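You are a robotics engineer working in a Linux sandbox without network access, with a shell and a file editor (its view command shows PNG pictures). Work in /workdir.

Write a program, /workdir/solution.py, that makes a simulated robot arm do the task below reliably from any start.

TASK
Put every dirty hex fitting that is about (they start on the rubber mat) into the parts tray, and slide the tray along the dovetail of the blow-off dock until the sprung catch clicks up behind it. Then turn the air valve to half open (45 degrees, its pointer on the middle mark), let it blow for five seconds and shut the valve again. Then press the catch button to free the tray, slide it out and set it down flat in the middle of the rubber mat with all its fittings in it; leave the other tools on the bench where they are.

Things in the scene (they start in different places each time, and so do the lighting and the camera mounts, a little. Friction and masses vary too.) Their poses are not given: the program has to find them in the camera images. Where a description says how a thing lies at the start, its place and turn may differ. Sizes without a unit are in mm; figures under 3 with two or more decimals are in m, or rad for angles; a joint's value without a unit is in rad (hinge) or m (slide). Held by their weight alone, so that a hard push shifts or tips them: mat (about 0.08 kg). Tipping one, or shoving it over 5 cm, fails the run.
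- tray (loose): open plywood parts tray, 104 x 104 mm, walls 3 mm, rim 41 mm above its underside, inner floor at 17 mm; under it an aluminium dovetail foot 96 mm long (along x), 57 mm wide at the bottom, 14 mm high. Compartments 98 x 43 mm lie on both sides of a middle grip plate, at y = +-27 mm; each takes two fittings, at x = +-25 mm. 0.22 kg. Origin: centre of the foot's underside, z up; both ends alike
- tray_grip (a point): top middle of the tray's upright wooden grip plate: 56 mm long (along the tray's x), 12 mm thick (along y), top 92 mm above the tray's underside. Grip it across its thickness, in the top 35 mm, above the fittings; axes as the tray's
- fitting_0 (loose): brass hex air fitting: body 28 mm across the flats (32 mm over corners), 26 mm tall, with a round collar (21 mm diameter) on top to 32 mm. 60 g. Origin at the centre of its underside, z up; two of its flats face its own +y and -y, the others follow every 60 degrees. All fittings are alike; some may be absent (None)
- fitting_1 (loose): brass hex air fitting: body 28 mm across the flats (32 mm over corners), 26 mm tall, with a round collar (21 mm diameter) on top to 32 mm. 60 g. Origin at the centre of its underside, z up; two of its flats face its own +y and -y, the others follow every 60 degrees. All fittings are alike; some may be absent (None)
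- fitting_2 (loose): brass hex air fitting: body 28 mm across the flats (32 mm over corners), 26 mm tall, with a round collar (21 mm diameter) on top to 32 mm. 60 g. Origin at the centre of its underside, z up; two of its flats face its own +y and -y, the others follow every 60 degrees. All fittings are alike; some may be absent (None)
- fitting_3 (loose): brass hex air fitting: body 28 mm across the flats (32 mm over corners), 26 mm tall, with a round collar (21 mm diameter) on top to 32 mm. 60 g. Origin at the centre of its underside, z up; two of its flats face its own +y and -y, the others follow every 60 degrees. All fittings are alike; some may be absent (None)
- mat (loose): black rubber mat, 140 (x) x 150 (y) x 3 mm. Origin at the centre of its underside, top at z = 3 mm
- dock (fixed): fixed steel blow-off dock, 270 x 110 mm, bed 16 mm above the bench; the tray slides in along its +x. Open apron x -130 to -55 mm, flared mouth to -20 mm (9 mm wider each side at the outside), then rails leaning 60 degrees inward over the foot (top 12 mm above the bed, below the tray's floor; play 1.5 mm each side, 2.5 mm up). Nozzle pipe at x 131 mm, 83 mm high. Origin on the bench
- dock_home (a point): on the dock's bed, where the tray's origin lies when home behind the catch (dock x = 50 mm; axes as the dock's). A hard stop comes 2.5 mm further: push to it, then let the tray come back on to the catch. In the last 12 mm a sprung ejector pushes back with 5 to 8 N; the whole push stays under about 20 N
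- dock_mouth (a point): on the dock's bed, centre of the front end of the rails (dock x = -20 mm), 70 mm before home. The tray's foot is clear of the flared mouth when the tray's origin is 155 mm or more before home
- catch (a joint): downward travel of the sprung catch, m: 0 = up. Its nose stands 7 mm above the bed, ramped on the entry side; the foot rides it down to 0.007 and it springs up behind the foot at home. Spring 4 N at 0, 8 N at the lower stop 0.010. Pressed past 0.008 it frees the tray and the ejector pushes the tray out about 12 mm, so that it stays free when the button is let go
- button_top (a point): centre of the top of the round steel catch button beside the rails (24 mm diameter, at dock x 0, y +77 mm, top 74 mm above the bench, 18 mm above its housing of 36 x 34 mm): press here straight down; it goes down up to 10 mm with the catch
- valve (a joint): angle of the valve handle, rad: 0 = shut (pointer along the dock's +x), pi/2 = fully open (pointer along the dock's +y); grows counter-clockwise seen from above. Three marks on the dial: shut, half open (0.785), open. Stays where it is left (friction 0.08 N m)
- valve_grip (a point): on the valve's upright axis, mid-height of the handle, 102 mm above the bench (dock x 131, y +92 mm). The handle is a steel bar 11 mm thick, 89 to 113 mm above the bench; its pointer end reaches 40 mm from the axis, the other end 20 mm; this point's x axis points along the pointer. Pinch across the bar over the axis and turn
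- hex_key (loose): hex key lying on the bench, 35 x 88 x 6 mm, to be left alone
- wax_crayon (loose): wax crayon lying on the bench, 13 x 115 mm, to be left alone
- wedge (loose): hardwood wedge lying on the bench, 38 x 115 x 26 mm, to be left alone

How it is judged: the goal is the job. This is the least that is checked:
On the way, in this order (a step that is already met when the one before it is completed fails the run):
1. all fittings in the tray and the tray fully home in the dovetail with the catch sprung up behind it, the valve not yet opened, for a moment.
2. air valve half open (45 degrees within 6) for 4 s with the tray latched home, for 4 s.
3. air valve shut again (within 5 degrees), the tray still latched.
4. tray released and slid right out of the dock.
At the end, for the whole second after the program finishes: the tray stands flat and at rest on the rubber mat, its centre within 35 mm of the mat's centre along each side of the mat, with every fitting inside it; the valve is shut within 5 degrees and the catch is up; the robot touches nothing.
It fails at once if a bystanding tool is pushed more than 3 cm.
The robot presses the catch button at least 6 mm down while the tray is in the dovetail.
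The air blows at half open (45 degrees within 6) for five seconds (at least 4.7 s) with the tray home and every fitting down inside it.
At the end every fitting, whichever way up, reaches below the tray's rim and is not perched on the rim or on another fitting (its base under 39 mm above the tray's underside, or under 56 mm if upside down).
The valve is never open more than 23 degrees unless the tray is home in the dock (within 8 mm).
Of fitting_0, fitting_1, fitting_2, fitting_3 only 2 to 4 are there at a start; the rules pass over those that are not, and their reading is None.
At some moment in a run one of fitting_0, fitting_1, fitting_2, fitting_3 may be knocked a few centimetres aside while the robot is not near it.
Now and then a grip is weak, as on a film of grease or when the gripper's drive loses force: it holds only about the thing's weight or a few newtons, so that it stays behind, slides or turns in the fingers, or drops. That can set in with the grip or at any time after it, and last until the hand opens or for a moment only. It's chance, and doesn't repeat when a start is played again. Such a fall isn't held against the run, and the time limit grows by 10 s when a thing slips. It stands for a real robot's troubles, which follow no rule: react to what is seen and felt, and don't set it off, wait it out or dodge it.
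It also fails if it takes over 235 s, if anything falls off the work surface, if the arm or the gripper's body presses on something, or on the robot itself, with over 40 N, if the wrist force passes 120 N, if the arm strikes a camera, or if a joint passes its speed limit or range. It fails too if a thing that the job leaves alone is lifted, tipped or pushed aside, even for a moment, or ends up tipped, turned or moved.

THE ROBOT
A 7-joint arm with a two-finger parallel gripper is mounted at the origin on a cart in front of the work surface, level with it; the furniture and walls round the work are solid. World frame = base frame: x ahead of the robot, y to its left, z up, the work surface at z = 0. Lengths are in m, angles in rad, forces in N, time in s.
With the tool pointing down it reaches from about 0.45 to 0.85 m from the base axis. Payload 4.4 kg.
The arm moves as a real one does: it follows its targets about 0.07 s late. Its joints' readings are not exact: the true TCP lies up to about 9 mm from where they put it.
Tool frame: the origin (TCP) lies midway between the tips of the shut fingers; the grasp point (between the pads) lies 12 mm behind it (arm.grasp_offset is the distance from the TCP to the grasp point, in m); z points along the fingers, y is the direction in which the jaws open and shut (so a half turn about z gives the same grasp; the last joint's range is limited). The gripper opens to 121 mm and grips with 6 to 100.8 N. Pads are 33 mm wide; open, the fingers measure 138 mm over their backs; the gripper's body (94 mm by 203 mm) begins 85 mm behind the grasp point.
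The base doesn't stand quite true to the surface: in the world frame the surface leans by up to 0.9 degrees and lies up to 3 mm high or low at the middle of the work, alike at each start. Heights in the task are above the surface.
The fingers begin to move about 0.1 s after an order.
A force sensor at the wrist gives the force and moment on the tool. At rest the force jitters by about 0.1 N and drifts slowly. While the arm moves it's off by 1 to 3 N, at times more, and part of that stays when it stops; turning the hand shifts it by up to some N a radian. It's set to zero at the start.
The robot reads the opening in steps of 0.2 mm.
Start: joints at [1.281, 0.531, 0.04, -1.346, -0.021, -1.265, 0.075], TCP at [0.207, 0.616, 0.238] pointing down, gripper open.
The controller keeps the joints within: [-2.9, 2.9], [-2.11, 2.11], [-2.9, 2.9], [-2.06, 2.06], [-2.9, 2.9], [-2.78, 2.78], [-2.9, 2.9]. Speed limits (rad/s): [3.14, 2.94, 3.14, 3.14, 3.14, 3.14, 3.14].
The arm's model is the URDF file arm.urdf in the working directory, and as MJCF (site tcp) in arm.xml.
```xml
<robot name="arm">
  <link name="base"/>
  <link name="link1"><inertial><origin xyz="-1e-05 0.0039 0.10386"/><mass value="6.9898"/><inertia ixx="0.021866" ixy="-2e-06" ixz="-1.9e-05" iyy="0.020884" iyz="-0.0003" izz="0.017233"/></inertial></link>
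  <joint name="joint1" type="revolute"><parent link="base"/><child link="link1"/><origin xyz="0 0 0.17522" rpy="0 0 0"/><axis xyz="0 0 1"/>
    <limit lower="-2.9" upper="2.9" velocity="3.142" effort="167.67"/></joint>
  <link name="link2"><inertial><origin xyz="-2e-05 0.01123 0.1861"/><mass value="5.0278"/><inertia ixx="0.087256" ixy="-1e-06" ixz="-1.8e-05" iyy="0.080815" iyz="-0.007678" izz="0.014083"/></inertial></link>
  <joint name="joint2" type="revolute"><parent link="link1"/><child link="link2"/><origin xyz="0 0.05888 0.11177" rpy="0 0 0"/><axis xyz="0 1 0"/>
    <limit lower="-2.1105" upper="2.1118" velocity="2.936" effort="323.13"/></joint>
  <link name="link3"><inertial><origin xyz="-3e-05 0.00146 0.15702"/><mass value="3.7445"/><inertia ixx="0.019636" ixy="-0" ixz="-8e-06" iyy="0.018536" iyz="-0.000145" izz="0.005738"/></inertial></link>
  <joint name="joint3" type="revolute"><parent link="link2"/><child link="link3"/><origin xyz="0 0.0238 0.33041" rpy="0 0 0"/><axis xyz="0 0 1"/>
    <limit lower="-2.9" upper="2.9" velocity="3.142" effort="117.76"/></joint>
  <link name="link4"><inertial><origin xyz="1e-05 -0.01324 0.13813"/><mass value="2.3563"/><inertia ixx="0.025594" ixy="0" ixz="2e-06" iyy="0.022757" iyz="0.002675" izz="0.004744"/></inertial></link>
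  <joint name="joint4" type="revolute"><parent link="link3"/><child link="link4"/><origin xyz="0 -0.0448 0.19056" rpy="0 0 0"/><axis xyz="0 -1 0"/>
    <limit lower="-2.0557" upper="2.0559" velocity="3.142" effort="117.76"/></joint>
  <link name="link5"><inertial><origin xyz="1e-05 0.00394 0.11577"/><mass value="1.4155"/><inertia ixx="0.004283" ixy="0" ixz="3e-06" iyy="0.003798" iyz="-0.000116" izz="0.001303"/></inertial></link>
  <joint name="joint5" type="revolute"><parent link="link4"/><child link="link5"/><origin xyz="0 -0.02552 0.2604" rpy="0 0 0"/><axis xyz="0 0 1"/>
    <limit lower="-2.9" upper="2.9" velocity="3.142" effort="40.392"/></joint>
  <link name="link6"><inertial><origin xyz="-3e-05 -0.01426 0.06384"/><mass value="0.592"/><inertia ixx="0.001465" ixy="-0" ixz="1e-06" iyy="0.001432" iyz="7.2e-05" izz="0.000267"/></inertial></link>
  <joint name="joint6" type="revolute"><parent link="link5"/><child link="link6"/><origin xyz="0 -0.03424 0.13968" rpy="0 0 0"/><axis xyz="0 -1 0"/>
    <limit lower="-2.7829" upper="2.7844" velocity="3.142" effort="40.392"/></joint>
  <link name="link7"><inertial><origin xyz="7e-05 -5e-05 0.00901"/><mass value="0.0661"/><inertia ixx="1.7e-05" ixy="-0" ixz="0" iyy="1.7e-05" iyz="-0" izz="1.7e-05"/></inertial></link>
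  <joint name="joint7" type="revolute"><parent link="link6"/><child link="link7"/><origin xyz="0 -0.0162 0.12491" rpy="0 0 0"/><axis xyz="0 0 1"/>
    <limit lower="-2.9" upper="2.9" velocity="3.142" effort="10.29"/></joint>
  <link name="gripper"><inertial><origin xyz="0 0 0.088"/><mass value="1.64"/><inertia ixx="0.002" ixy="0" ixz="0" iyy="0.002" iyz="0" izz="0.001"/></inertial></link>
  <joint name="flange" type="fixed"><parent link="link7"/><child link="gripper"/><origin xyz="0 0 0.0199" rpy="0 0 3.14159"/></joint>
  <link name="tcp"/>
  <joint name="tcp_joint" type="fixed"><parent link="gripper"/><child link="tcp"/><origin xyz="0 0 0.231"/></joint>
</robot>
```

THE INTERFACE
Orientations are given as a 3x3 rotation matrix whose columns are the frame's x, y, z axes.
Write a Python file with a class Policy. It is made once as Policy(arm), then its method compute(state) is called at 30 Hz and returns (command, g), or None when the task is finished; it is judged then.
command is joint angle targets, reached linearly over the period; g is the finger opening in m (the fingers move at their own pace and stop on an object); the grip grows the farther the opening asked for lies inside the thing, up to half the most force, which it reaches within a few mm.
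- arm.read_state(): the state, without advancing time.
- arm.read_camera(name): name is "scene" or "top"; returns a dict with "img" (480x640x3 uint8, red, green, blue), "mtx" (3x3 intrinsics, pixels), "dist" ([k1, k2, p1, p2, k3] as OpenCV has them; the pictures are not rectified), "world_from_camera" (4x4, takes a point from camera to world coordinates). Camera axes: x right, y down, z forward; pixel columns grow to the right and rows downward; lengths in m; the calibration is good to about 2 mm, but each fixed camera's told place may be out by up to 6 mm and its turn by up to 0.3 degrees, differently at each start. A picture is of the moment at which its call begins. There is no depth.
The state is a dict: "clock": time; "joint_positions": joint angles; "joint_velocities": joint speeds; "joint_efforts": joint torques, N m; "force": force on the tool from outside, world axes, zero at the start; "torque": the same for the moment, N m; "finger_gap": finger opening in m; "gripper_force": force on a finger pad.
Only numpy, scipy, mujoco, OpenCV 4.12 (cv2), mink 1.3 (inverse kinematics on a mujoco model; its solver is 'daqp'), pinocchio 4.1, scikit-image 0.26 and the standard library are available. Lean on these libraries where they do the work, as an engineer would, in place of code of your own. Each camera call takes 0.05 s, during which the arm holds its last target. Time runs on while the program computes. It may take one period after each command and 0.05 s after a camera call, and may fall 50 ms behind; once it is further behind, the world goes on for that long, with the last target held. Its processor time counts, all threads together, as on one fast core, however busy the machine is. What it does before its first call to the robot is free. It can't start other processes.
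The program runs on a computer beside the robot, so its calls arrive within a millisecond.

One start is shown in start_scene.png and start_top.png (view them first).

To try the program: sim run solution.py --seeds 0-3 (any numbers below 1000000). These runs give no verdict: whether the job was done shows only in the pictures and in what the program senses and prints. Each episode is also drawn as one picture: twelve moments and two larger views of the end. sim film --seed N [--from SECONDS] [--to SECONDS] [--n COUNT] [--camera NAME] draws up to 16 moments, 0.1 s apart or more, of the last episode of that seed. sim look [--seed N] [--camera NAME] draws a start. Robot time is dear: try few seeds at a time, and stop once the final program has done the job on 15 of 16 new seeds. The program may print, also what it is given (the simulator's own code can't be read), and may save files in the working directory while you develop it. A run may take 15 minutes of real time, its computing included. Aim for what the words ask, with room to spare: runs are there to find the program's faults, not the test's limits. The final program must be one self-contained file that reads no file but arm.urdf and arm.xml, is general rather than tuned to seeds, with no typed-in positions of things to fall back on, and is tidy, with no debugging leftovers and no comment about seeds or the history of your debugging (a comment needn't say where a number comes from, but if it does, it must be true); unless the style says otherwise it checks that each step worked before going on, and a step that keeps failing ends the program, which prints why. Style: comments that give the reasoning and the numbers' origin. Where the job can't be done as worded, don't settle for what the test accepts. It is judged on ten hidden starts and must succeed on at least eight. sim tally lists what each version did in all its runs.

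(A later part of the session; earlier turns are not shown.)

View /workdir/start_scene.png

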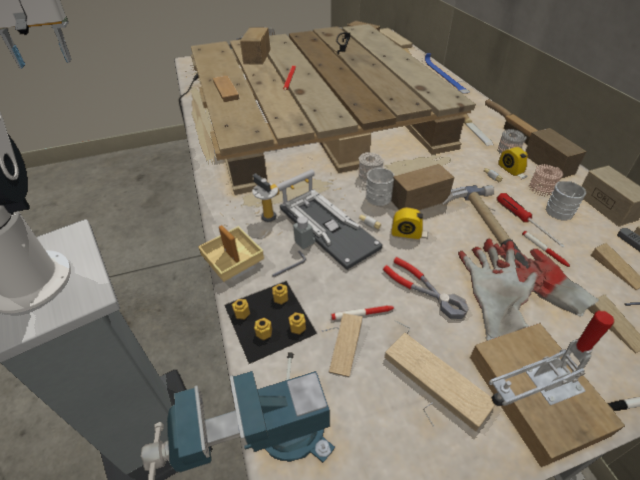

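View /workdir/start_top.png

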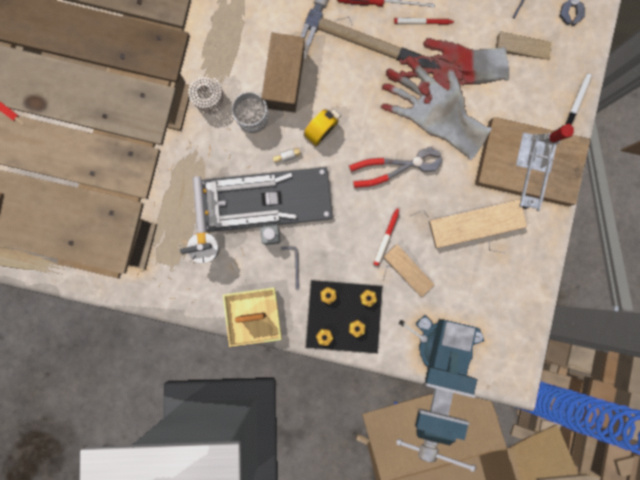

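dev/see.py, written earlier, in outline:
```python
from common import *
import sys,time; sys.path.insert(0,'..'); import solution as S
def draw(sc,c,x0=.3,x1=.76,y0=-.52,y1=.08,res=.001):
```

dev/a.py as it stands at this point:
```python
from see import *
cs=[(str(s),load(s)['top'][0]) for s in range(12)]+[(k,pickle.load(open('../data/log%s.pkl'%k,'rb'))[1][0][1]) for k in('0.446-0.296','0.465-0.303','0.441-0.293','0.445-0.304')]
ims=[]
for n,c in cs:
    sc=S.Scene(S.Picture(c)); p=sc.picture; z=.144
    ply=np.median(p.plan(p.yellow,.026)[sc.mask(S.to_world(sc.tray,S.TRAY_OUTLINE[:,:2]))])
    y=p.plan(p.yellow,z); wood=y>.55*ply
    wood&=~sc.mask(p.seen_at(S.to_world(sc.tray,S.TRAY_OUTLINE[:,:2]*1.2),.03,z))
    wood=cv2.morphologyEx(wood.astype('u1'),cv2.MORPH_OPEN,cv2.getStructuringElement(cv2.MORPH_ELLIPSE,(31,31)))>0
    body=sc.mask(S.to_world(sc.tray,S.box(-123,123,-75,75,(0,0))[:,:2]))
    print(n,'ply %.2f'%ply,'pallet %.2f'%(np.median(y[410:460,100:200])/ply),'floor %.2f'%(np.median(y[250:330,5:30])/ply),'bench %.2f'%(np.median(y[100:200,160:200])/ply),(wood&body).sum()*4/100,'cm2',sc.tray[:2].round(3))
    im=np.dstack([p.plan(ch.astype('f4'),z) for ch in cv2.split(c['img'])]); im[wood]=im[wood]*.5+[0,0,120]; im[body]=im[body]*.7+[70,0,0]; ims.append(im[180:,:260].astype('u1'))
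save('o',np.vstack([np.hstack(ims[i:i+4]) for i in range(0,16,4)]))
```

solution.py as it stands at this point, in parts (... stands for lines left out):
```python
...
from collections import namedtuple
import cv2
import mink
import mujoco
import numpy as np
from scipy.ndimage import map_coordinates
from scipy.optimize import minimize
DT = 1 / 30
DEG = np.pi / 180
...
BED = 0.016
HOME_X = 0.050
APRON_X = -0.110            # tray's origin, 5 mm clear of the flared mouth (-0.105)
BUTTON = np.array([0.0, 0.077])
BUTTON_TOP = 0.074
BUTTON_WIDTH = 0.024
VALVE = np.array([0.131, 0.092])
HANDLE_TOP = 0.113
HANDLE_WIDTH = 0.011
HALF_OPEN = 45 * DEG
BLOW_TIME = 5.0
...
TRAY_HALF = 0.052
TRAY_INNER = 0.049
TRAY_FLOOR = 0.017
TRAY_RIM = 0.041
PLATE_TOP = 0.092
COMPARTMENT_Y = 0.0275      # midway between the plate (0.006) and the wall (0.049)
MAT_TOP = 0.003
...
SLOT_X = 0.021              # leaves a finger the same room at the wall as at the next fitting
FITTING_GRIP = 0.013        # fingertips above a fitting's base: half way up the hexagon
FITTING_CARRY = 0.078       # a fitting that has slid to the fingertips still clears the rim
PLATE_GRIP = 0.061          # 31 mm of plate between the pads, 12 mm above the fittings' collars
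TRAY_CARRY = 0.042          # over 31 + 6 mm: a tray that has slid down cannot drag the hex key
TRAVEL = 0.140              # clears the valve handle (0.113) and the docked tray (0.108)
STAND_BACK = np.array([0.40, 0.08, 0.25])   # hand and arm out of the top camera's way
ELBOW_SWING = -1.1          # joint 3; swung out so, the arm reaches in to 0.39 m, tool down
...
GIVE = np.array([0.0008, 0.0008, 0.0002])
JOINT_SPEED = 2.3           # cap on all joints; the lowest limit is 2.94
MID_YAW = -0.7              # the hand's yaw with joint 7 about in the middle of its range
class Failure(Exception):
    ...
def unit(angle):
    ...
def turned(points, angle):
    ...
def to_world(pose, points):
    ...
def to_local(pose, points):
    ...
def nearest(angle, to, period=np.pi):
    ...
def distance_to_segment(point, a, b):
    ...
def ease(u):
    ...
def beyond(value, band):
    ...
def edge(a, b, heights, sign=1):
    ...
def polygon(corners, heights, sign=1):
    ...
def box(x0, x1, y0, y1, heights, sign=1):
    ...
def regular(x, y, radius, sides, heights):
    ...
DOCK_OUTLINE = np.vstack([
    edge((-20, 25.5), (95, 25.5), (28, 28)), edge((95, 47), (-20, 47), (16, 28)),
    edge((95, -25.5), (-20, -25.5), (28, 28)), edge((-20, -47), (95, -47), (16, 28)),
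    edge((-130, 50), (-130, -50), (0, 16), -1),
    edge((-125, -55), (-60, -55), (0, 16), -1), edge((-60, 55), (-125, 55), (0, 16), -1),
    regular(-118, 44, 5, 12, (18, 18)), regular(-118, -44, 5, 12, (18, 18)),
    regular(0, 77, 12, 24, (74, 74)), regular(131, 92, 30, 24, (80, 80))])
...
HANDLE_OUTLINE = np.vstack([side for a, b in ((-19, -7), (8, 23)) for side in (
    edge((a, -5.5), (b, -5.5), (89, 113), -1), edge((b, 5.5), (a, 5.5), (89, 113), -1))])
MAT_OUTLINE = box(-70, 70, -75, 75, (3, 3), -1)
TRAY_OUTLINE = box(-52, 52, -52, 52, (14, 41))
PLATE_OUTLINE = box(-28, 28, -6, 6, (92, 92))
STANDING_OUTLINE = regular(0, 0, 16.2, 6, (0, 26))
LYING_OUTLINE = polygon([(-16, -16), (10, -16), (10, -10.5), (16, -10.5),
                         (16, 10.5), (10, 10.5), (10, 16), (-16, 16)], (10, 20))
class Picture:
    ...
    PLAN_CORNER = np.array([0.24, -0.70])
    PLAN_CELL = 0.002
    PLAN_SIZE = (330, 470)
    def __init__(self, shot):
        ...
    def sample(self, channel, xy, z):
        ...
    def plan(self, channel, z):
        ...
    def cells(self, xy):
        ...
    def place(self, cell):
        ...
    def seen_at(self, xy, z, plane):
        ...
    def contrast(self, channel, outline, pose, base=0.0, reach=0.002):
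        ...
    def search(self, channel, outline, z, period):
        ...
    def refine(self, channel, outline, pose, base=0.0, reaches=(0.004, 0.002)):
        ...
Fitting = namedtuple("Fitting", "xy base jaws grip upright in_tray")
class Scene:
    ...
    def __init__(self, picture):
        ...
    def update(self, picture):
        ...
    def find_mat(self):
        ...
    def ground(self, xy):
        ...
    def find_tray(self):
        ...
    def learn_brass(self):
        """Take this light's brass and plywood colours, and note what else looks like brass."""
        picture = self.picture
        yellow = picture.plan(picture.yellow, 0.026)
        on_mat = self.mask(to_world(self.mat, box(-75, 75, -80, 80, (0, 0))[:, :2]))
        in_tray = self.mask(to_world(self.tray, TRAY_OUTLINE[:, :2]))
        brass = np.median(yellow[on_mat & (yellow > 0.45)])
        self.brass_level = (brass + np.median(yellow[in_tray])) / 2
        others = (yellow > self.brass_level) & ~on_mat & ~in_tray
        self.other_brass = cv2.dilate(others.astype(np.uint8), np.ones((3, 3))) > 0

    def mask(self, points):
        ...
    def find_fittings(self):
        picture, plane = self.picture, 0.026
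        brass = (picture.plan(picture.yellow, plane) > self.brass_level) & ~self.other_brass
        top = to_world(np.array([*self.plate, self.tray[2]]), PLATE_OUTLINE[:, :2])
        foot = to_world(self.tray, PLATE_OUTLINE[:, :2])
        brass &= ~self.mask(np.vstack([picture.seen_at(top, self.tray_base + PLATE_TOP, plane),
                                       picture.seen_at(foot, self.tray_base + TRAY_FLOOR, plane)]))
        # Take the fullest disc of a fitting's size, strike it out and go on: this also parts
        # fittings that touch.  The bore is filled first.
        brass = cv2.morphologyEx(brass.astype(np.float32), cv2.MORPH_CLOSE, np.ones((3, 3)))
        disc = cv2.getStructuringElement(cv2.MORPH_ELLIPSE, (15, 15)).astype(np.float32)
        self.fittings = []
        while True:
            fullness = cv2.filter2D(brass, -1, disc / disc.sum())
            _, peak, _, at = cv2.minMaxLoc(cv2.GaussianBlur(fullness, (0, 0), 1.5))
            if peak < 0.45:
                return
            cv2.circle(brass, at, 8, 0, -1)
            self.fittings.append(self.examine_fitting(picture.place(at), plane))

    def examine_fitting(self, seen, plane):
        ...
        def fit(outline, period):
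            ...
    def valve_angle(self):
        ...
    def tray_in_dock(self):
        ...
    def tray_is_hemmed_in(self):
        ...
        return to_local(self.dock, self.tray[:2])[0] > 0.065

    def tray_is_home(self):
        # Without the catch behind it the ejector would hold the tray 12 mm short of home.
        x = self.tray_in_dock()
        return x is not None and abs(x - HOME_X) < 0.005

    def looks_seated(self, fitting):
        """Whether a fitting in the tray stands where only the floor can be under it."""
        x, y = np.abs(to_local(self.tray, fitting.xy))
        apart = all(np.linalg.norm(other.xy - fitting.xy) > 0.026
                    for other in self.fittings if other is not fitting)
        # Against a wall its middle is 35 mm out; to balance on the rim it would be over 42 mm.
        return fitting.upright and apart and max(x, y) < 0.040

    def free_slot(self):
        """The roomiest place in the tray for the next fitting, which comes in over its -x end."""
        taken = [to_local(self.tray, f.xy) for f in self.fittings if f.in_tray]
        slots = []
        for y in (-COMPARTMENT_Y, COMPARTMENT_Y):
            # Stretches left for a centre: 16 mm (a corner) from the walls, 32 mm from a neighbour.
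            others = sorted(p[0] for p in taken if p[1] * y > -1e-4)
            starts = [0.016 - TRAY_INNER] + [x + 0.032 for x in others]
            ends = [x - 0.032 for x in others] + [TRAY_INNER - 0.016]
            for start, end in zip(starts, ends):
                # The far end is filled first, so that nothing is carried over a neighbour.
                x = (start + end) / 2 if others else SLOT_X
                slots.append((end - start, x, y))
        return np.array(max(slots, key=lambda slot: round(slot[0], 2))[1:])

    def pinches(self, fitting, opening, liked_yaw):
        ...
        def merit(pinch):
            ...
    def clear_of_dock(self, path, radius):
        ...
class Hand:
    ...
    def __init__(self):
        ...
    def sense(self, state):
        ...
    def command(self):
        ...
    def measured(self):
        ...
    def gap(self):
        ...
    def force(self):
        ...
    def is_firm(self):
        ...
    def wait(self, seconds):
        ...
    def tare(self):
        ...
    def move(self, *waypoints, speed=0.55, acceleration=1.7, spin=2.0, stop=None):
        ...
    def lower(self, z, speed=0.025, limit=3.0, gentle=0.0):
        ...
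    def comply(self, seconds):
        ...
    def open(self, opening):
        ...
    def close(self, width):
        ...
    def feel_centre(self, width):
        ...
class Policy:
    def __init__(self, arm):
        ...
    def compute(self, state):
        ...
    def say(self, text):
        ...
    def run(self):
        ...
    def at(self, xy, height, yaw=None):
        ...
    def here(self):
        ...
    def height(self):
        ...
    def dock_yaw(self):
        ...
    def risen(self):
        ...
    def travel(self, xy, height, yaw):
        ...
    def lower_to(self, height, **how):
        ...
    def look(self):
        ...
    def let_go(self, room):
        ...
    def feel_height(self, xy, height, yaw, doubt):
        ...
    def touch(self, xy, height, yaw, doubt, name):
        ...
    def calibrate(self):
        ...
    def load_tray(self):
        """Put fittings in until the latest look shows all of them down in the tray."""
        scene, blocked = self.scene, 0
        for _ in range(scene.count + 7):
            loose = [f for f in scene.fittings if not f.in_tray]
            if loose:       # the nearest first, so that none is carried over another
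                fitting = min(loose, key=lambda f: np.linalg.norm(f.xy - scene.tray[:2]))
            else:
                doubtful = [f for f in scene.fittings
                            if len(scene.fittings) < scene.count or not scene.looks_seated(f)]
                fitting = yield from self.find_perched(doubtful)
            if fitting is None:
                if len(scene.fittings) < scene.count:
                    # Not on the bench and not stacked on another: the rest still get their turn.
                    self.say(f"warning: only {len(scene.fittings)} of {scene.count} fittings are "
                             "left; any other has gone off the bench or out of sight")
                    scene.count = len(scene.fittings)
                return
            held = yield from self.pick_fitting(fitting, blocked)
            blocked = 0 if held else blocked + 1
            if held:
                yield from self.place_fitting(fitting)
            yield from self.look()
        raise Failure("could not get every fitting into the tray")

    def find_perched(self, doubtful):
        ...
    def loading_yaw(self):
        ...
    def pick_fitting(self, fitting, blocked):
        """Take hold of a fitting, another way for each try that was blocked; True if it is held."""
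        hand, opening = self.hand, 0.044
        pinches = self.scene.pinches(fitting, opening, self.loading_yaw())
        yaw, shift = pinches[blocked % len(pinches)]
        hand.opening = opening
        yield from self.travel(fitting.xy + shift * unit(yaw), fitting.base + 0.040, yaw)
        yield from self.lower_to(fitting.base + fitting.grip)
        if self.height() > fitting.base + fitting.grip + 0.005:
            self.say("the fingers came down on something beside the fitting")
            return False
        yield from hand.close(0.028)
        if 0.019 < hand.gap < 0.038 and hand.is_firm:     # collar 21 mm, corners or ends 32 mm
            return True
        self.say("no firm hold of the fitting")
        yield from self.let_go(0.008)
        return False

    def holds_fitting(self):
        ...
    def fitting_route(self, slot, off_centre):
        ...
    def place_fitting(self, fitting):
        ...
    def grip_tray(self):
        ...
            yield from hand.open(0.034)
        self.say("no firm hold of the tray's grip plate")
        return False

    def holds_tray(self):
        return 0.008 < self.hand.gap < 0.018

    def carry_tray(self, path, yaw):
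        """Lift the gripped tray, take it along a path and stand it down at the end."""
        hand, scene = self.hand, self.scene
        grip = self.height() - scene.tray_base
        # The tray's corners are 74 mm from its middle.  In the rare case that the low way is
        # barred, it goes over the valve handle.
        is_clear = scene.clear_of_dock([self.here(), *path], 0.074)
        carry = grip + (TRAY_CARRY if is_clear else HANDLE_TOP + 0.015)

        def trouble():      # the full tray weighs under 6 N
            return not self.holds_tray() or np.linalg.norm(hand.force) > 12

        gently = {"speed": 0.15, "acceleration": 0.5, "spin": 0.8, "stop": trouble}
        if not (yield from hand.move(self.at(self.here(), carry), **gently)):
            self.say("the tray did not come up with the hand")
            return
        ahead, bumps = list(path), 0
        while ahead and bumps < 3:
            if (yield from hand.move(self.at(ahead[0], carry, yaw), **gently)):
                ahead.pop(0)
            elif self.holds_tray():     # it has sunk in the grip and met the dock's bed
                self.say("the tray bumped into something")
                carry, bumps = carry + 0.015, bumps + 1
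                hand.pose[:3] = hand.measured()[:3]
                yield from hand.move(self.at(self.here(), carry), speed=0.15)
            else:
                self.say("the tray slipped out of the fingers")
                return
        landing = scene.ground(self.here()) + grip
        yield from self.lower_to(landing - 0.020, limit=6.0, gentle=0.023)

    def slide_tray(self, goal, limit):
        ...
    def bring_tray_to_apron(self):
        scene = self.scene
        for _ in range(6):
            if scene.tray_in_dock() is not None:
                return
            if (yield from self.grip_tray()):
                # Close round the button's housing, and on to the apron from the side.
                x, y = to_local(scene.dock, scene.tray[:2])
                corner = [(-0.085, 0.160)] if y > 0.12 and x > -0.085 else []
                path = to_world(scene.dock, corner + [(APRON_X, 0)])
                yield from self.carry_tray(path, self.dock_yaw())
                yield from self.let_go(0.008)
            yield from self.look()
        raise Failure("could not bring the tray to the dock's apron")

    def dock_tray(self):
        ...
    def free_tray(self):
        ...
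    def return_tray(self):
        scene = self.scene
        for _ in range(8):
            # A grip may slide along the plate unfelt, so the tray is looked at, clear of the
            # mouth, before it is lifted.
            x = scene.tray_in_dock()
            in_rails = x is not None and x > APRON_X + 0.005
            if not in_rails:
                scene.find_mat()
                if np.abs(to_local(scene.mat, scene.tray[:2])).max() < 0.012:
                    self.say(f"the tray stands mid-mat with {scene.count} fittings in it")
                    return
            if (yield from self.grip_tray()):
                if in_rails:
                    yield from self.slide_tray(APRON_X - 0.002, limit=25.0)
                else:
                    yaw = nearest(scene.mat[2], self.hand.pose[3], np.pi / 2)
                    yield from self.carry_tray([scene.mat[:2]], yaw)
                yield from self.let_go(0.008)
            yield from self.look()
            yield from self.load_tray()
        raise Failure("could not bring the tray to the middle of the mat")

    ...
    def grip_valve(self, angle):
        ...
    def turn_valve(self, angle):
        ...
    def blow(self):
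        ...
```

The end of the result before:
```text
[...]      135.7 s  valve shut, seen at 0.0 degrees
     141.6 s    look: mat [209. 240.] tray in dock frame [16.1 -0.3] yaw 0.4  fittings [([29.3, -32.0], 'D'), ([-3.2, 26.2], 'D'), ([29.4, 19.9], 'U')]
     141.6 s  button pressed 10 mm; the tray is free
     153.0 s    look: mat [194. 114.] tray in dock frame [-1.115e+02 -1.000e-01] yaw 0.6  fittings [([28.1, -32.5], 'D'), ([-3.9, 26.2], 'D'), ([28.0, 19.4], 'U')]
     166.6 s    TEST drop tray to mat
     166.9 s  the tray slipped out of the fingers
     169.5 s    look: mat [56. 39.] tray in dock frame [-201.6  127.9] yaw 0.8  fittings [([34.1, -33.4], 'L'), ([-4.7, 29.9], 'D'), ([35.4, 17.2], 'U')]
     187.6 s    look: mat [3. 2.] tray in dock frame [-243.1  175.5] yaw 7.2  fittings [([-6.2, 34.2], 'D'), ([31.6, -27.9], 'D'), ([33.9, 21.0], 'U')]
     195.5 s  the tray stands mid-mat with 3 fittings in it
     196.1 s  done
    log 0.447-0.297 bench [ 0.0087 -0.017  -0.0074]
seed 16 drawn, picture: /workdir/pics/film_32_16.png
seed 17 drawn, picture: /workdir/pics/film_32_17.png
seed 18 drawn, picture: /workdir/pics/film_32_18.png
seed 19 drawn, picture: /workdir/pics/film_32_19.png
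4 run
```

```bash
cd /workdir; python3 - <<'E'
s=open('solution.py').read()
def rep(a,b):
    global s
    assert s.count(a)==1,(s.count(a),a); s=s.replace(a,b)
def between(a,b,new):
    global s
    i=s.index(a); j=s.index(b,i); s=s[:i]+new+s[j:]
rep("yellow[on_mat & (yellow > 0.45)]","yellow[on_mat & (yellow > 0.35)]")
rep('''& ~self.other_brass
''','''& ~self.other_brass
        brass &= picture.plan(picture.red, plane) < 0.6     # pure red is yellow by that measure too
''')
between('''    def looks_seated''','''    def free_slot''','''    def may_be_perched(self, fitting):
        """Whether a fitting in the tray is where the rim or another fitting could be under it."""
        overlaps = any(np.linalg.norm(other.xy - fitting.xy) < 0.026
                       for other in self.fittings if other is not fitting)
        # Against a wall its middle is 35 mm out; to balance on the rim it would be over 42 mm.
        return overlaps or np.abs(to_local(self.tray, fitting.xy)).max() > 0.040

''')
between('''        scene, blocked = self.scene, 0
''','''            if fitting is None:''','''        scene, blocked = self.scene, 0
        for attempt in range(scene.count + 7):
            loose = [f for f in scene.fittings if not f.in_tray]
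            if loose:       # the nearest first, so that none is carried over another
                fitting = min(loose, key=lambda f: np.linalg.norm(f.xy - scene.tray[:2]))
            else:
                # A missing one may be under another.  A toppled one is felt once, after loading.
                doubtful = [f for f in scene.fittings
                            if len(scene.fittings) < scene.count or scene.may_be_perched(f)
                            or (attempt > 0 and not f.upright)]
                fitting = yield from self.find_perched(doubtful)
''')
between('''    def carry_tray''','''        def trouble''','''    def carry_tray(self, goal, yaw):
        """Lift the gripped tray, take it to a place and stand it down there."""
        hand, scene = self.hand, self.scene
        grip = self.height() - scene.tray_base
        # Low and straight, or low round the button's housing; the tray's corners are 74 mm from
        # its middle.  Only if both ways are barred does it go over the valve handle.
        corner = to_world(scene.dock, BUTTON + [-0.090, 0.085])
        ways = [way for way in ([goal], [corner, goal])
                if scene.clear_of_dock([self.here(), *way], 0.074)]
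        ahead = ways[0] if ways else [goal]
        carry = grip + (TRAY_CARRY if ways else HANDLE_TOP + 0.015)

''')
rep("        ahead, bumps = list(path), 0\n","        bumps = 0\n")
between('''                # Close round the button's''','''                yield from self.let_go(0.008)
            yield from self.look()
        raise Failure("could not bring the tray to the dock''','''                yield from self.carry_tray(to_world(scene.dock, (APRON_X, 0)), self.dock_yaw())
''')
rep("self.carry_tray([scene.mat[:2]], yaw)","self.carry_tray(scene.mat[:2], yaw)")
open('solution.py','w').write(s)
E
cat > dev/a.py <<'E'
from see import *
sc=S.Scene(S.Picture(load(0)['top'][0])); w=lambda p:S.to_world(sc.dock,np.array(p)/1e3); corner=w((-90,162)); ap=w((-110,0))
for y in (165,175,185,195,210,240):
    print(y,[(x,int(sc.clear_of_dock([w((x,y)),corner,ap],.074))) for x in (-220,-120,-60,-30,0,30,60,90,120,150,180)])
for s in range(12):
    sc=S.Scene(S.Picture(load(s)['top'][0])); p=sc.picture
    print(sc.count,round(sc.brass_level,2),np.round([p.sample(p.red,f.xy+.01*np.array([S.unit(k) for k in range(6)]),.03).max() for f in sc.fittings],2),end='|')
E
cd dev; python3 a.py; cd ..; sed -n '395,900p' solution.py; awk 'length>100' solution.py
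```

```text
165 [(-220, 1), (-120, 1), (-60, 1), (-30, 1), (0, 1), (30, 0), (60, 0), (90, 0), (120, 0), (150, 0), (180, 0)]
175 [(-220, 1), (-120, 1), (-60, 1), (-30, 1), (0, 1), (30, 1), (60, 0), (90, 0), (120, 0), (150, 0), (180, 0)]
185 [(-220, 1), (-120, 1), (-60, 1), (-30, 1), (0, 1), (30, 1), (60, 1), (90, 1), (120, 1), (150, 0), (180, 0)]
195 [(-220, 1), (-120, 1), (-60, 1), (-30, 1), (0, 1), (30, 1), (60, 1), (90, 1), (120, 1), (150, 0), (180, 0)]
210 [(-220, 1), (-120, 1), (-60, 1), (-30, 1), (0, 1), (30, 1), (60, 1), (90, 1), (120, 1), (150, 1), (180, 1)]
240 [(-220, 1), (-120, 1), (-60, 1), (-30, 1), (0, 1), (30, 1), (60, 1), (90, 1), (120, 1), (150, 1), (180, 1)]
4 0.53 [0.28 0.27 0.23 0.23]|3 0.57 [0.39 0.38 0.35]|2 0.55 [0.33 0.33]|2 0.53 [0.29 0.28]|3 0.5 [0.09 0.14 0.1 ]|2 0.5 [0.02 0.06]|3 0.45 [0.16 0.16 0.15]|3 0.5 [0.11 0.08 0.13]|3 0.53 [0.13 0.13 0.12]|2 0.5 [0.2  0.21]|4 0.51 [0.26 0.25 0.22 0.28]|4 0.55 [0.32 0.32 0.32 0.32]|
    def free_slot(self):
        """The roomiest place in the tray for the next fitting, which comes in over its -x end."""
        taken = [to_local(self.tray, f.xy) for f in self.fittings if f.in_tray]
        slots = []
        for y in (-COMPARTMENT_Y, COMPARTMENT_Y):
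            # Stretches left for a centre: 16 mm (a corner) from the walls, 32 mm from a neighbour.
            others = sorted(p[0] for p in taken if p[1] * y > -1e-4)
            starts = [0.016 - TRAY_INNER] + [x + 0.032 for x in others]
            ends = [x - 0.032 for x in others] + [TRAY_INNER - 0.016]
            for start, end in zip(starts, ends):
                # The far end is filled first, so that nothing is carried over a neighbour.
                x = (start + end) / 2 if others else SLOT_X
                slots.append((end - start, x, y))
        return np.array(max(slots, key=lambda slot: round(slot[0], 2))[1:])

    def pinches(self, fitting, opening, liked_yaw):
        """Ways to take a fitting as (hand's yaw, shift along the pads), the roomiest first."""
        if fitting.in_tray:
            return [(liked_yaw, 0.0)]
        picture = self.picture
        # Coloured things (wood, brass, the crayon) and the dock's raised parts are in the way.
        things = (picture.plan(picture.yellow, 0.026) > 0.25).astype(np.uint8)
        own = picture.seen_at(fitting.xy, fitting.base + 0.016, 0.026)
        cv2.circle(things, tuple(map(int, picture.cells(own))), 11, 0, -1)
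        things = cv2.morphologyEx(things, cv2.MORPH_OPEN, np.ones((5, 5)))      # drops sawdust
        bed_from = -55 if fitting.base == BED else -130
        for part in (box(bed_from, 140, -55, 55, (0, 0)), box(-18, 18, 55, 94, (0, 0)),
                     regular(131, 92, 30, 12, (0, 0))):
            things[self.mask(to_world(self.dock, part[:, :2]))] = 1
        room = cv2.distanceTransform(1 - things, cv2.DIST_L2, 5) * picture.PLAN_CELL
        fingers = np.array([(x, side * (opening / 2 + y)) for x in np.linspace(-0.0165, 0.0165, 7)
                            for y in (0, 0.0085) for side in (1, -1)])

        def merit(pinch):
            yaw, shift = pinch
            column, row = picture.cells(to_world(np.array([*own, yaw]), fingers + [shift, 0])).T
            gaps = map_coordinates(room, [row, column], order=0)
            # Room beyond 8 mm is of no use; then a centred pinch and a small turn decide.
            return (min(gaps.min(), 0.008) - 0.02 * np.mean(gaps == 0)
                    - 0.5 * abs(shift) - 0.001 * abs(yaw - liked_yaw))

        middle = np.clip(liked_yaw, MID_YAW - 0.4, MID_YAW + 0.4)      # keeps joint 7 in range
        return sorted(((nearest(jaw + np.pi / 2, middle), shift) for jaw in fitting.jaws
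                       for shift in (0.0, -0.005, 0.005)), key=merit, reverse=True)

    def clear_of_dock(self, path, radius):
        """Whether a disc on a path passes the dock's button, valve and pipe (or leaves them)."""
        posts = [(BUTTON + [x, y], 0.0) for x in (-0.018, 0.018) for y in (-0.017, 0.017)]
        posts += [(VALVE, 0.030)] + [(np.array([VALVE[0], y]), 0.020) for y in (-0.04, 0, 0.04)]
        path = to_local(self.dock, path)
        return all(distance_to_segment(post, a, b)
                   > min(radius + size, np.linalg.norm(post - path[0]) - 0.003)
                   for post, size in posts for a, b in zip(path, path[1:]))


# ---------------------------------------------------------------------------------- moving

class Hand:
    """Moves the downward tool.  Methods that take time are generators: one yield, one period.

    Its pose is (x, y, z, yaw) in the arm's own coordinates; the jaws shut at right angles to yaw.
    """

    def __init__(self):
        self.model = mujoco.MjModel.from_xml_path("arm.xml")
        self.data = mujoco.MjData(self.model)
        self.configuration = mink.Configuration(self.model)
        # At the very edge of reach the elbow gives way first, then the tilt, and the place last.
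        self.tool_task = mink.FrameTask("tcp", "site", position_cost=1.0, orientation_cost=0.05)
        self.elbow_task = mink.PostureTask(self.model, cost=[0, 0, 0.003, 0, 0, 0, 0])
        self.limits = [mink.ConfigurationLimit(self.model, min_distance_from_limits=0.02)]
        self.state = self.pose = None
        self.periods = 0

    def sense(self, state):
        self.state = state
        if self.pose is None:
            self.configuration.update(np.array(state["joint_positions"]))
            self.first_swing = state["joint_positions"][2]
            self.pose = self.measured()
            self.opening = state["finger_gap"]
            self.zero = np.array(state["force"])

    def command(self):
        """Joint targets for the present pose.  The elbow swings out during the first 3 s."""
        self.periods += 1
        swing = self.first_swing + (ELBOW_SWING - self.first_swing) * ease(self.periods * DT / 3)
        self.elbow_task.set_target(np.array([0, 0, swing, 0, 0, 0, 0]))
        down = mink.SO3.from_z_radians(self.pose[3]) @ mink.SO3.from_x_radians(np.pi)
        self.tool_task.set_target(mink.SE3.from_rotation_and_translation(down, self.pose[:3]))
        before = self.configuration.q.copy()
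        for _ in range(3):
            step = mink.solve_ik(self.configuration, [self.tool_task, self.elbow_task], 1.0,
                                 "daqp", damping=1e-7, limits=self.limits)
            self.configuration.integrate_inplace(step, 1.0)
        step = self.configuration.q - before
        self.configuration.update(before + step / max(1.0, np.abs(step).max() / (JOINT_SPEED * DT)))
        return self.configuration.q.copy(), self.opening

    def measured(self):
        self.data.qpos[:] = self.state["joint_positions"]
        mujoco.mj_kinematics(self.model, self.data)
        axes = self.data.site_xmat[0]
        return np.array([*self.data.site_xpos[0], np.arctan2(axes[3], axes[0])])

    @property
    def gap(self):
        return self.state["finger_gap"]

    @property
    def force(self):
        return self.state["force"] - self.zero

    @property
    def is_firm(self):
        """Whether the drive squeezes as it should: 50 N when asked to shut on something."""
        return self.state["gripper_force"] > 25

    def wait(self, seconds):
        for _ in range(round(seconds / DT)):
            yield

    def tare(self):
        """Let the arm settle and take the force it feels now as nothing."""
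        yield from self.wait(0.2)
        readings = []
        for _ in range(3):
            readings.append(np.array(self.state["force"]))
            yield
        self.zero = np.mean(readings, axis=0)

    def move(self, *waypoints, speed=0.55, acceleration=1.7, spin=2.0, stop=None):
        """Go through waypoints, rounding the corners a little.  False if `stop` cut it short."""
        legs, start, end, duration = [], self.pose.copy(), 0.0, 0.0
        for a, b in zip((start, *waypoints), waypoints):
            # Joint 7 has to make the hand's turn and to undo the arm's swing about its base.
            swing = np.arctan2(b[1], b[0]) - np.arctan2(a[1], a[0])
            way, turn = np.linalg.norm((b - a)[:3]), abs(b[3] - a[3] - swing)
            if way + turn < 1e-5:
                continue
            previous = duration
            duration = max(0.3, 1.875 * way / speed, np.sqrt(5.77 * way / acceleration),
                           1.875 * turn / spin, np.sqrt(5.77 * turn / (4 * spin)))
            begin = end - 0.3 * min(previous, duration)
            legs.append((begin, duration, b - a))
            end = begin + duration
        for time in np.arange(DT, end + DT, DT):
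            self.pose = start + sum(ease((time - t) / span) * leg for t, span, leg in legs)
            yield
            if stop is not None and stop():
                return False
        return True

    def lower(self, z, speed=0.025, limit=3.0, gentle=0.0):
        """Go down slowly to z, the last `gentle` metres at a creep.  True if something stops it."""
        yield from self.tare()
        rate = 0.0
        # The arm lags by 0.1 s: the readings, not the targets, tell how far down it is.
        while self.measured()[2] > z + 0.1 * rate and self.pose[2] > z - 0.005:
            if np.linalg.norm(self.force) > limit:
                self.pose[2] = self.measured()[2]
                return True
            wanted = min(speed, 0.008) if self.pose[2] < z + gentle else speed
            rate += np.clip(wanted - rate, -0.15 * DT, 0.15 * DT)
            self.pose[2] -= rate * DT
            yield
        self.pose[2] = z
        return False

    def comply(self, seconds):
        """Give way to the force on the fingers."""
        for _ in range(round(seconds / DT)):
            self.pose[:3] += np.clip(GIVE * beyond(self.force, 1.5), -0.008, 0.008) * DT
            yield

    def open(self, opening):
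        self.opening = opening
        for _ in range(30):
            yield
            if abs(self.gap - opening) < 0.001:
                return

    def close(self, width):
        """Shut gently on a thing about this wide, centring on it if it will not move."""
        self.opening = self.gap
        while self.opening > max(width - 0.010, 0.0):
            self.opening = max(self.opening - 0.040 * DT, 0.0)
            yield from self.comply(DT)
        self.opening = 0.0
        yield from self.comply(0.3)

    def feel_centre(self, width):
        """Shut slowly until a finger meets a fixed thing; returns the way to that thing's middle."""
        yield from self.tare()
        across, opening = unit(self.pose[3] + np.pi / 2), self.opening
        while abs(self.force[:2] @ across) < 1.2 and self.state["gripper_force"] < 2.0:
            if self.gap < width - 0.005:
                raise Failure("the fingers did not find the catch button")
            self.opening = max(self.opening - 0.035 * DT, 0.0)
            yield
        # A finger is pushed outward, away from the thing's middle on the same side.
        way = np.sign(self.force[:2] @ across) * max(self.gap - width, 0.0) / 2 * across
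        self.opening = opening
        return way


# ---------------------------------------------------------------------------------- the job

class Policy:
    def __init__(self, arm):
        self.arm = arm
        self.hand = Hand()
        self.scene = None
        self.shift = np.zeros(2)    # the arm's x, y of a place less the camera's
        self.bench = np.zeros(3)    # the bench in the arm's coordinates: z = bench . (x, y, 1)
        self.touches = []           # points of the bench's plane, found by touch
        self.job = self.run()

    def compute(self, state):
        self.hand.sense(state)
        try:
            next(self.job)
        except StopIteration:
            self.say("done")
            return None
        except Failure as failure:
            self.say(f"stopped: {failure}")
            return None
        return self.hand.command()

    def say(self, text):
        print(f"{self.hand.state['clock']:6.1f} s  {text}")

    def run(self):
        self.scene = Scene(Picture(self.arm.read_camera("top")))
        self.say(f"{self.scene.count} fittings on the mat")
        yield from self.calibrate()
        yield from self.look()
        if self.scene.tray_is_hemmed_in():
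            yield from self.bring_tray_to_apron()
        yield from self.load_tray()
        yield from self.touch(to_world(self.scene.dock, (HOME_X, 0)), BED, self.dock_yaw(),
                              0.008, "dock's bed")
        yield from self.dock_tray()
        yield from self.blow()
        yield from self.free_tray()
        yield from self.return_tray()
        yield from self.hand.move(self.risen())

    # ------------------------------------------------------------------ places

    def at(self, xy, height, yaw=None):
        """The hand's pose for a place seen by the camera and a height above the bench."""
        xy = xy + self.shift
        return np.array([*xy, height + self.bench @ [*xy, 1],
                         self.hand.pose[3] if yaw is None else yaw])

    def here(self):
        return self.hand.pose[:2] - self.shift

    def height(self):
        return self.hand.pose[2] - self.at(self.here(), 0.0)[2]

    def dock_yaw(self):
        return nearest(self.scene.dock[2], MID_YAW - HALF_OPEN / 2)

    def risen(self):
        return self.at(self.here(), max(self.height(), TRAVEL))

    def travel(self, xy, height, yaw):
        """Go up, across above everything, and down."""
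        yield from self.hand.move(self.risen(), self.at(xy, max(height, TRAVEL), yaw),
                                  self.at(xy, height, yaw))

    def lower_to(self, height, **how):
        """Go down feeling the way; True if something stopped the hand before that height."""
        return (yield from self.hand.lower(self.at(self.here(), height)[2], **how))

    def look(self):
        yield from self.hand.move(self.risen(), np.array([*STAND_BACK, self.hand.pose[3]]))
        yield from self.hand.wait(0.1)
        self.scene.update(Picture(self.arm.read_camera("top")))

    def let_go(self, room):
        """Open just enough to free what is held, and draw the fingers straight up."""
        yield from self.hand.open(max(self.hand.gap, 0.012) + 2 * room)
        yield from self.hand.wait(0.15)
        yield from self.hand.move(self.at(self.here(), self.height() + 0.035), speed=0.15)

    # ------------------------------------------------------------------ calibration

    def feel_height(self, xy, height, yaw, doubt):
        """Touch, with shut fingers, a top expected at this height; returns its height."""
        self.hand.opening = 0.0
        yield from self.travel(xy, height + doubt, yaw)
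        if not (yield from self.lower_to(height - doubt, speed=0.015)):
            return None
        return self.height()

    def touch(self, xy, height, yaw, doubt, name):
        """Touch a top of known height, and fit the bench's plane to all touches so far."""
        if (yield from self.feel_height(xy, height, yaw, doubt)) is None:
            raise Failure(f"the fingers did not find the {name}")
        self.touches.append(self.hand.pose[:3] - [0, 0, height])
        middle = np.mean(self.touches, axis=0)
        spread = self.touches - middle
        # With fewer than three touches this is the most level plane that fits them.
        slope = np.linalg.lstsq(spread[:, :2], spread[:, 2], rcond=0.05)[0]
        if np.hypot(*slope) > 3 * DEG:
            raise Failure(f"the {name} is not at the height it should be")
        self.bench = np.array([*slope, middle[2] - slope @ middle[:2]])

    def calibrate(self):
        """Learn the bench's height and the camera's offset in the arm's coordinates."""
        hand, scene, yaw = self.hand, self.scene, self.dock_yaw()
        # Arm (9 mm), bench (3 mm) and its lean may together be 16 mm out in height.
        yield from self.touch(to_world(scene.dock, (-0.090, 0)), BED, yaw, 0.018, "dock's apron")

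        # The button is round and fixed: pinching it two ways gives its centre.  The wide opening
        # allows for 23 mm of error.
        button = to_world(scene.dock, BUTTON)
        hand.opening = 0.070
        yield from self.travel(button, BUTTON_TOP + 0.008, yaw)
        if (yield from self.lower_to(BUTTON_TOP - 0.009)):
            raise Failure("the open fingers do not fit round the catch button")
        for count, turn in enumerate((0, np.pi / 2, 0)):
            yield from hand.move(self.at(button, BUTTON_TOP - 0.009, yaw + turn))
            way = yield from hand.feel_centre(BUTTON_WIDTH)
            self.shift = self.shift + way
            # The first pinch holds good unless the button then lay near the pads' edge.
            if count == 1 and np.linalg.norm(way) < 0.010:
                break
        yield from hand.open(0.070)

        yield from self.touch(scene.plate, scene.tray_base + PLATE_TOP,
                              nearest(scene.tray[2] + np.pi / 2, MID_YAW), 0.010, "tray's grip plate")
        self.say(f"camera offset {np.round(self.shift * 1e3, 1)} mm")

    # ------------------------------------------------------------------ fittings

    def load_tray(self):
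        """Put fittings in until the latest look shows all of them down in the tray."""
        scene, blocked = self.scene, 0
        for attempt in range(scene.count + 7):
            loose = [f for f in scene.fittings if not f.in_tray]
            if loose:       # the nearest first, so that none is carried over another
                fitting = min(loose, key=lambda f: np.linalg.norm(f.xy - scene.tray[:2]))
            else:
                # A missing one may be under another.  A toppled one is felt once, after loading.
                doubtful = [f for f in scene.fittings
                            if len(scene.fittings) < scene.count or scene.may_be_perched(f)
                            or (attempt > 0 and not f.upright)]
                fitting = yield from self.find_perched(doubtful)
            if fitting is None:
                if len(scene.fittings) < scene.count:
                    # Not on the bench and not stacked on another: the rest still get their turn.
                    self.say(f"warning: only {len(scene.fittings)} of {scene.count} fittings are "
                             "left; any other has gone off the bench or out of sight")
                    scene.count = len(scene.fittings)
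                return
            held = yield from self.pick_fitting(fitting, blocked)
            blocked = 0 if held else blocked + 1
            if held:
                yield from self.place_fitting(fitting)
            yield from self.look()
        raise Failure("could not get every fitting into the tray")

    def find_perched(self, doubtful):
        """Feel the tops of fittings in the tray; returns the first that stands too high."""
        scene = self.scene
        for fitting in doubtful:
            # Seated, a top is 45 to 55 mm above the tray's underside; on the rim, 69 or more.
            x, y = to_local(scene.tray, fitting.xy)
            spot = to_world(scene.tray, (x, np.copysign(max(abs(y), 0.020), y)))
            top = yield from self.feel_height(spot, scene.tray_base + 0.075,
                                              nearest(scene.tray[2], MID_YAW), 0.015)
            if top is not None:
                self.say("a fitting is perched on the tray")
                scene.fittings = [f for f in scene.fittings if f is not fitting]
                return fitting._replace(xy=spot, base=top - 0.030)
        return None

    def loading_yaw(self):
        """The fingers fit into a compartment only with the jaws along it."""
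        return nearest(self.scene.tray[2] + np.pi / 2, MID_YAW)

    def pick_fitting(self, fitting, blocked):
        """Take hold of a fitting, another way for each try that was blocked; True if it is held."""
        hand, opening = self.hand, 0.044
        pinches = self.scene.pinches(fitting, opening, self.loading_yaw())
        yaw, shift = pinches[blocked % len(pinches)]
        hand.opening = opening
        yield from self.travel(fitting.xy + shift * unit(yaw), fitting.base + 0.040, yaw)
        yield from self.lower_to(fitting.base + fitting.grip)
        if self.height() > fitting.base + fitting.grip + 0.005:
            self.say("the fingers came down on something beside the fitting")
            return False
        yield from hand.close(0.028)
        if 0.019 < hand.gap < 0.038 and hand.is_firm:     # collar 21 mm, corners or ends 32 mm
            return True
        self.say("no firm hold of the fitting")
        yield from self.let_go(0.008)
        return False

    def holds_fitting(self):
        return self.hand.gap > 0.015

    def fitting_route(self, slot, off_centre):
        """Waypoints from where the fitting is held to above its slot.

        The way is low, so that a drop is short: round the tray's end and along the compartment,
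        3 mm wide of the slot so as to pass the grip plate with 8 mm to spare.  Only if the dock
        or the plate bars that is it taken high.
        """
        scene, source, yaw = self.scene, self.here(), self.loading_yaw()
        low = scene.tray_base + FITTING_CARRY
        end, y = -TRAY_HALF - 0.020, slot[1] + np.copysign(0.003, slot[1])
        side = np.copysign(TRAY_HALF, to_local(scene.tray, source)[1])
        corner, gate, above = to_world(scene.tray, [(end, side), (end, y), (slot[0], y)]) + off_centre
        for way in ([gate], [corner, gate]):
            if (scene.clear_of_dock([source, *way], 0.032)
                    and distance_to_segment(scene.plate, source, way[0]) > 0.062):
                return [self.at(source, self.height() + 0.045),
                        *(self.at(xy, low, yaw) for xy in (*way, above))]
        high = TRAVEL + 0.010
        return [self.at(source, high), self.at(above, high, yaw), self.at(above, low, yaw)]

    def place_fitting(self, fitting):
        """Carry the held fitting to a free slot and stand it on the tray's floor."""
        hand, scene = self.hand, self.scene
        source, source_yaw = self.here(), hand.pose[3]
        depth = self.height() - fitting.base
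        # If it is held off centre, the fingers and the fitting share the loss of room.
        off_centre = (source - fitting.xy) @ unit(source_yaw) / 2 * unit(self.loading_yaw())
        slot = scene.free_slot()
        arrived = yield from hand.move(
            *self.fitting_route(slot, off_centre), speed=0.3, acceleration=1.0, spin=1.5,
            stop=lambda: not self.holds_fitting() or np.linalg.norm(hand.force) > 8)

        # The fitting is inside once the fingertips are down at the collars' height (49 mm): they
        # rest on the rim or a neighbour, or it has slid in the grip.  Higher up it is itself
        # caught on something, so try a little to each side.
        floor, hover = scene.tray_base + TRAY_FLOOR, scene.tray_base + 0.060
        for nudge in ((0, 0), (0, 0.004), (0, -0.004), (0.004, 0), (-0.004, 0)):
            if not (arrived and self.holds_fitting()):
                break
            yield from hand.move(self.at(to_world(scene.tray, slot + nudge) + off_centre, hover))
            yield from self.lower_to(floor + depth - 0.004, speed=0.020, gentle=0.007)
            if self.holds_fitting() and self.height() < scene.tray_base + 0.051:
                fall = max(self.height() - floor - depth, 0.0)
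                self.say(f"fitting let go {fall * 1e3:.0f} mm above the tray's floor")
                yield from self.let_go(0.0015)
                return
            yield from hand.move(self.at(self.here(), hover))
        if not self.holds_fitting():
            self.say("the fitting slipped out of the fingers")
            return

        self.say("the fitting would not go in; setting it down to try again")
        spare = scene.mat[:2] if fitting.in_tray else source
        yield from self.travel(spare, scene.ground(spare) + 0.040, source_yaw)
        yield from self.lower_to(scene.ground(spare) + depth - 0.004, gentle=0.007)
        yield from self.let_go(0.004)

    # ------------------------------------------------------------------ tray

    def grip_tray(self):
        hand, scene = self.hand, self.scene
        hand.opening = 0.034
        yield from self.travel(scene.plate, scene.tray_base + PLATE_TOP + 0.010,
                               nearest(scene.tray[2], self.dock_yaw()))
        yield from self.lower_to(scene.tray_base + PLATE_GRIP, speed=0.030)
        if self.height() < scene.tray_base + PLATE_TOP - 0.015:
            yield from hand.close(0.012)
            if self.holds_tray() and hand.is_firm:
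                return True
            yield from hand.open(0.034)
        self.say("no firm hold of the tray's grip plate")
        return False

    def holds_tray(self):
        return 0.008 < self.hand.gap < 0.018

    def carry_tray(self, goal, yaw):
        """Lift the gripped tray, take it to a place and stand it down there."""
        hand, scene = self.hand, self.scene
        grip = self.height() - scene.tray_base
        # Low and straight, or low round the button's housing; the tray's corners are 74 mm from
        # its middle.  Only if both ways are barred does it go over the valve handle.
        corner = to_world(scene.dock, BUTTON + [-0.090, 0.085])
        ways = [way for way in ([goal], [corner, goal])
                if scene.clear_of_dock([self.here(), *way], 0.074)]
        ahead = ways[0] if ways else [goal]
        carry = grip + (TRAY_CARRY if ways else HANDLE_TOP + 0.015)

        def trouble():      # the full tray weighs under 6 N
            return not self.holds_tray() or np.linalg.norm(hand.force) > 12

        gently = {"speed": 0.15, "acceleration": 0.5, "spin": 0.8, "stop": trouble}
        if not (yield from hand.move(self.at(self.here(), carry), **gently)):
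            self.say("the tray did not come up with the hand")
            return
        bumps = 0
        while ahead and bumps < 3:
            if (yield from hand.move(self.at(ahead[0], carry, yaw), **gently)):
        """Shut slowly until a finger meets a fixed thing; returns the way to that thing's middle."""
                              nearest(scene.tray[2] + np.pi / 2, MID_YAW), 0.010, "tray's grip plate")
        corner, gate, above = to_world(scene.tray, [(end, side), (end, y), (slot[0], y)]) + off_centre
```

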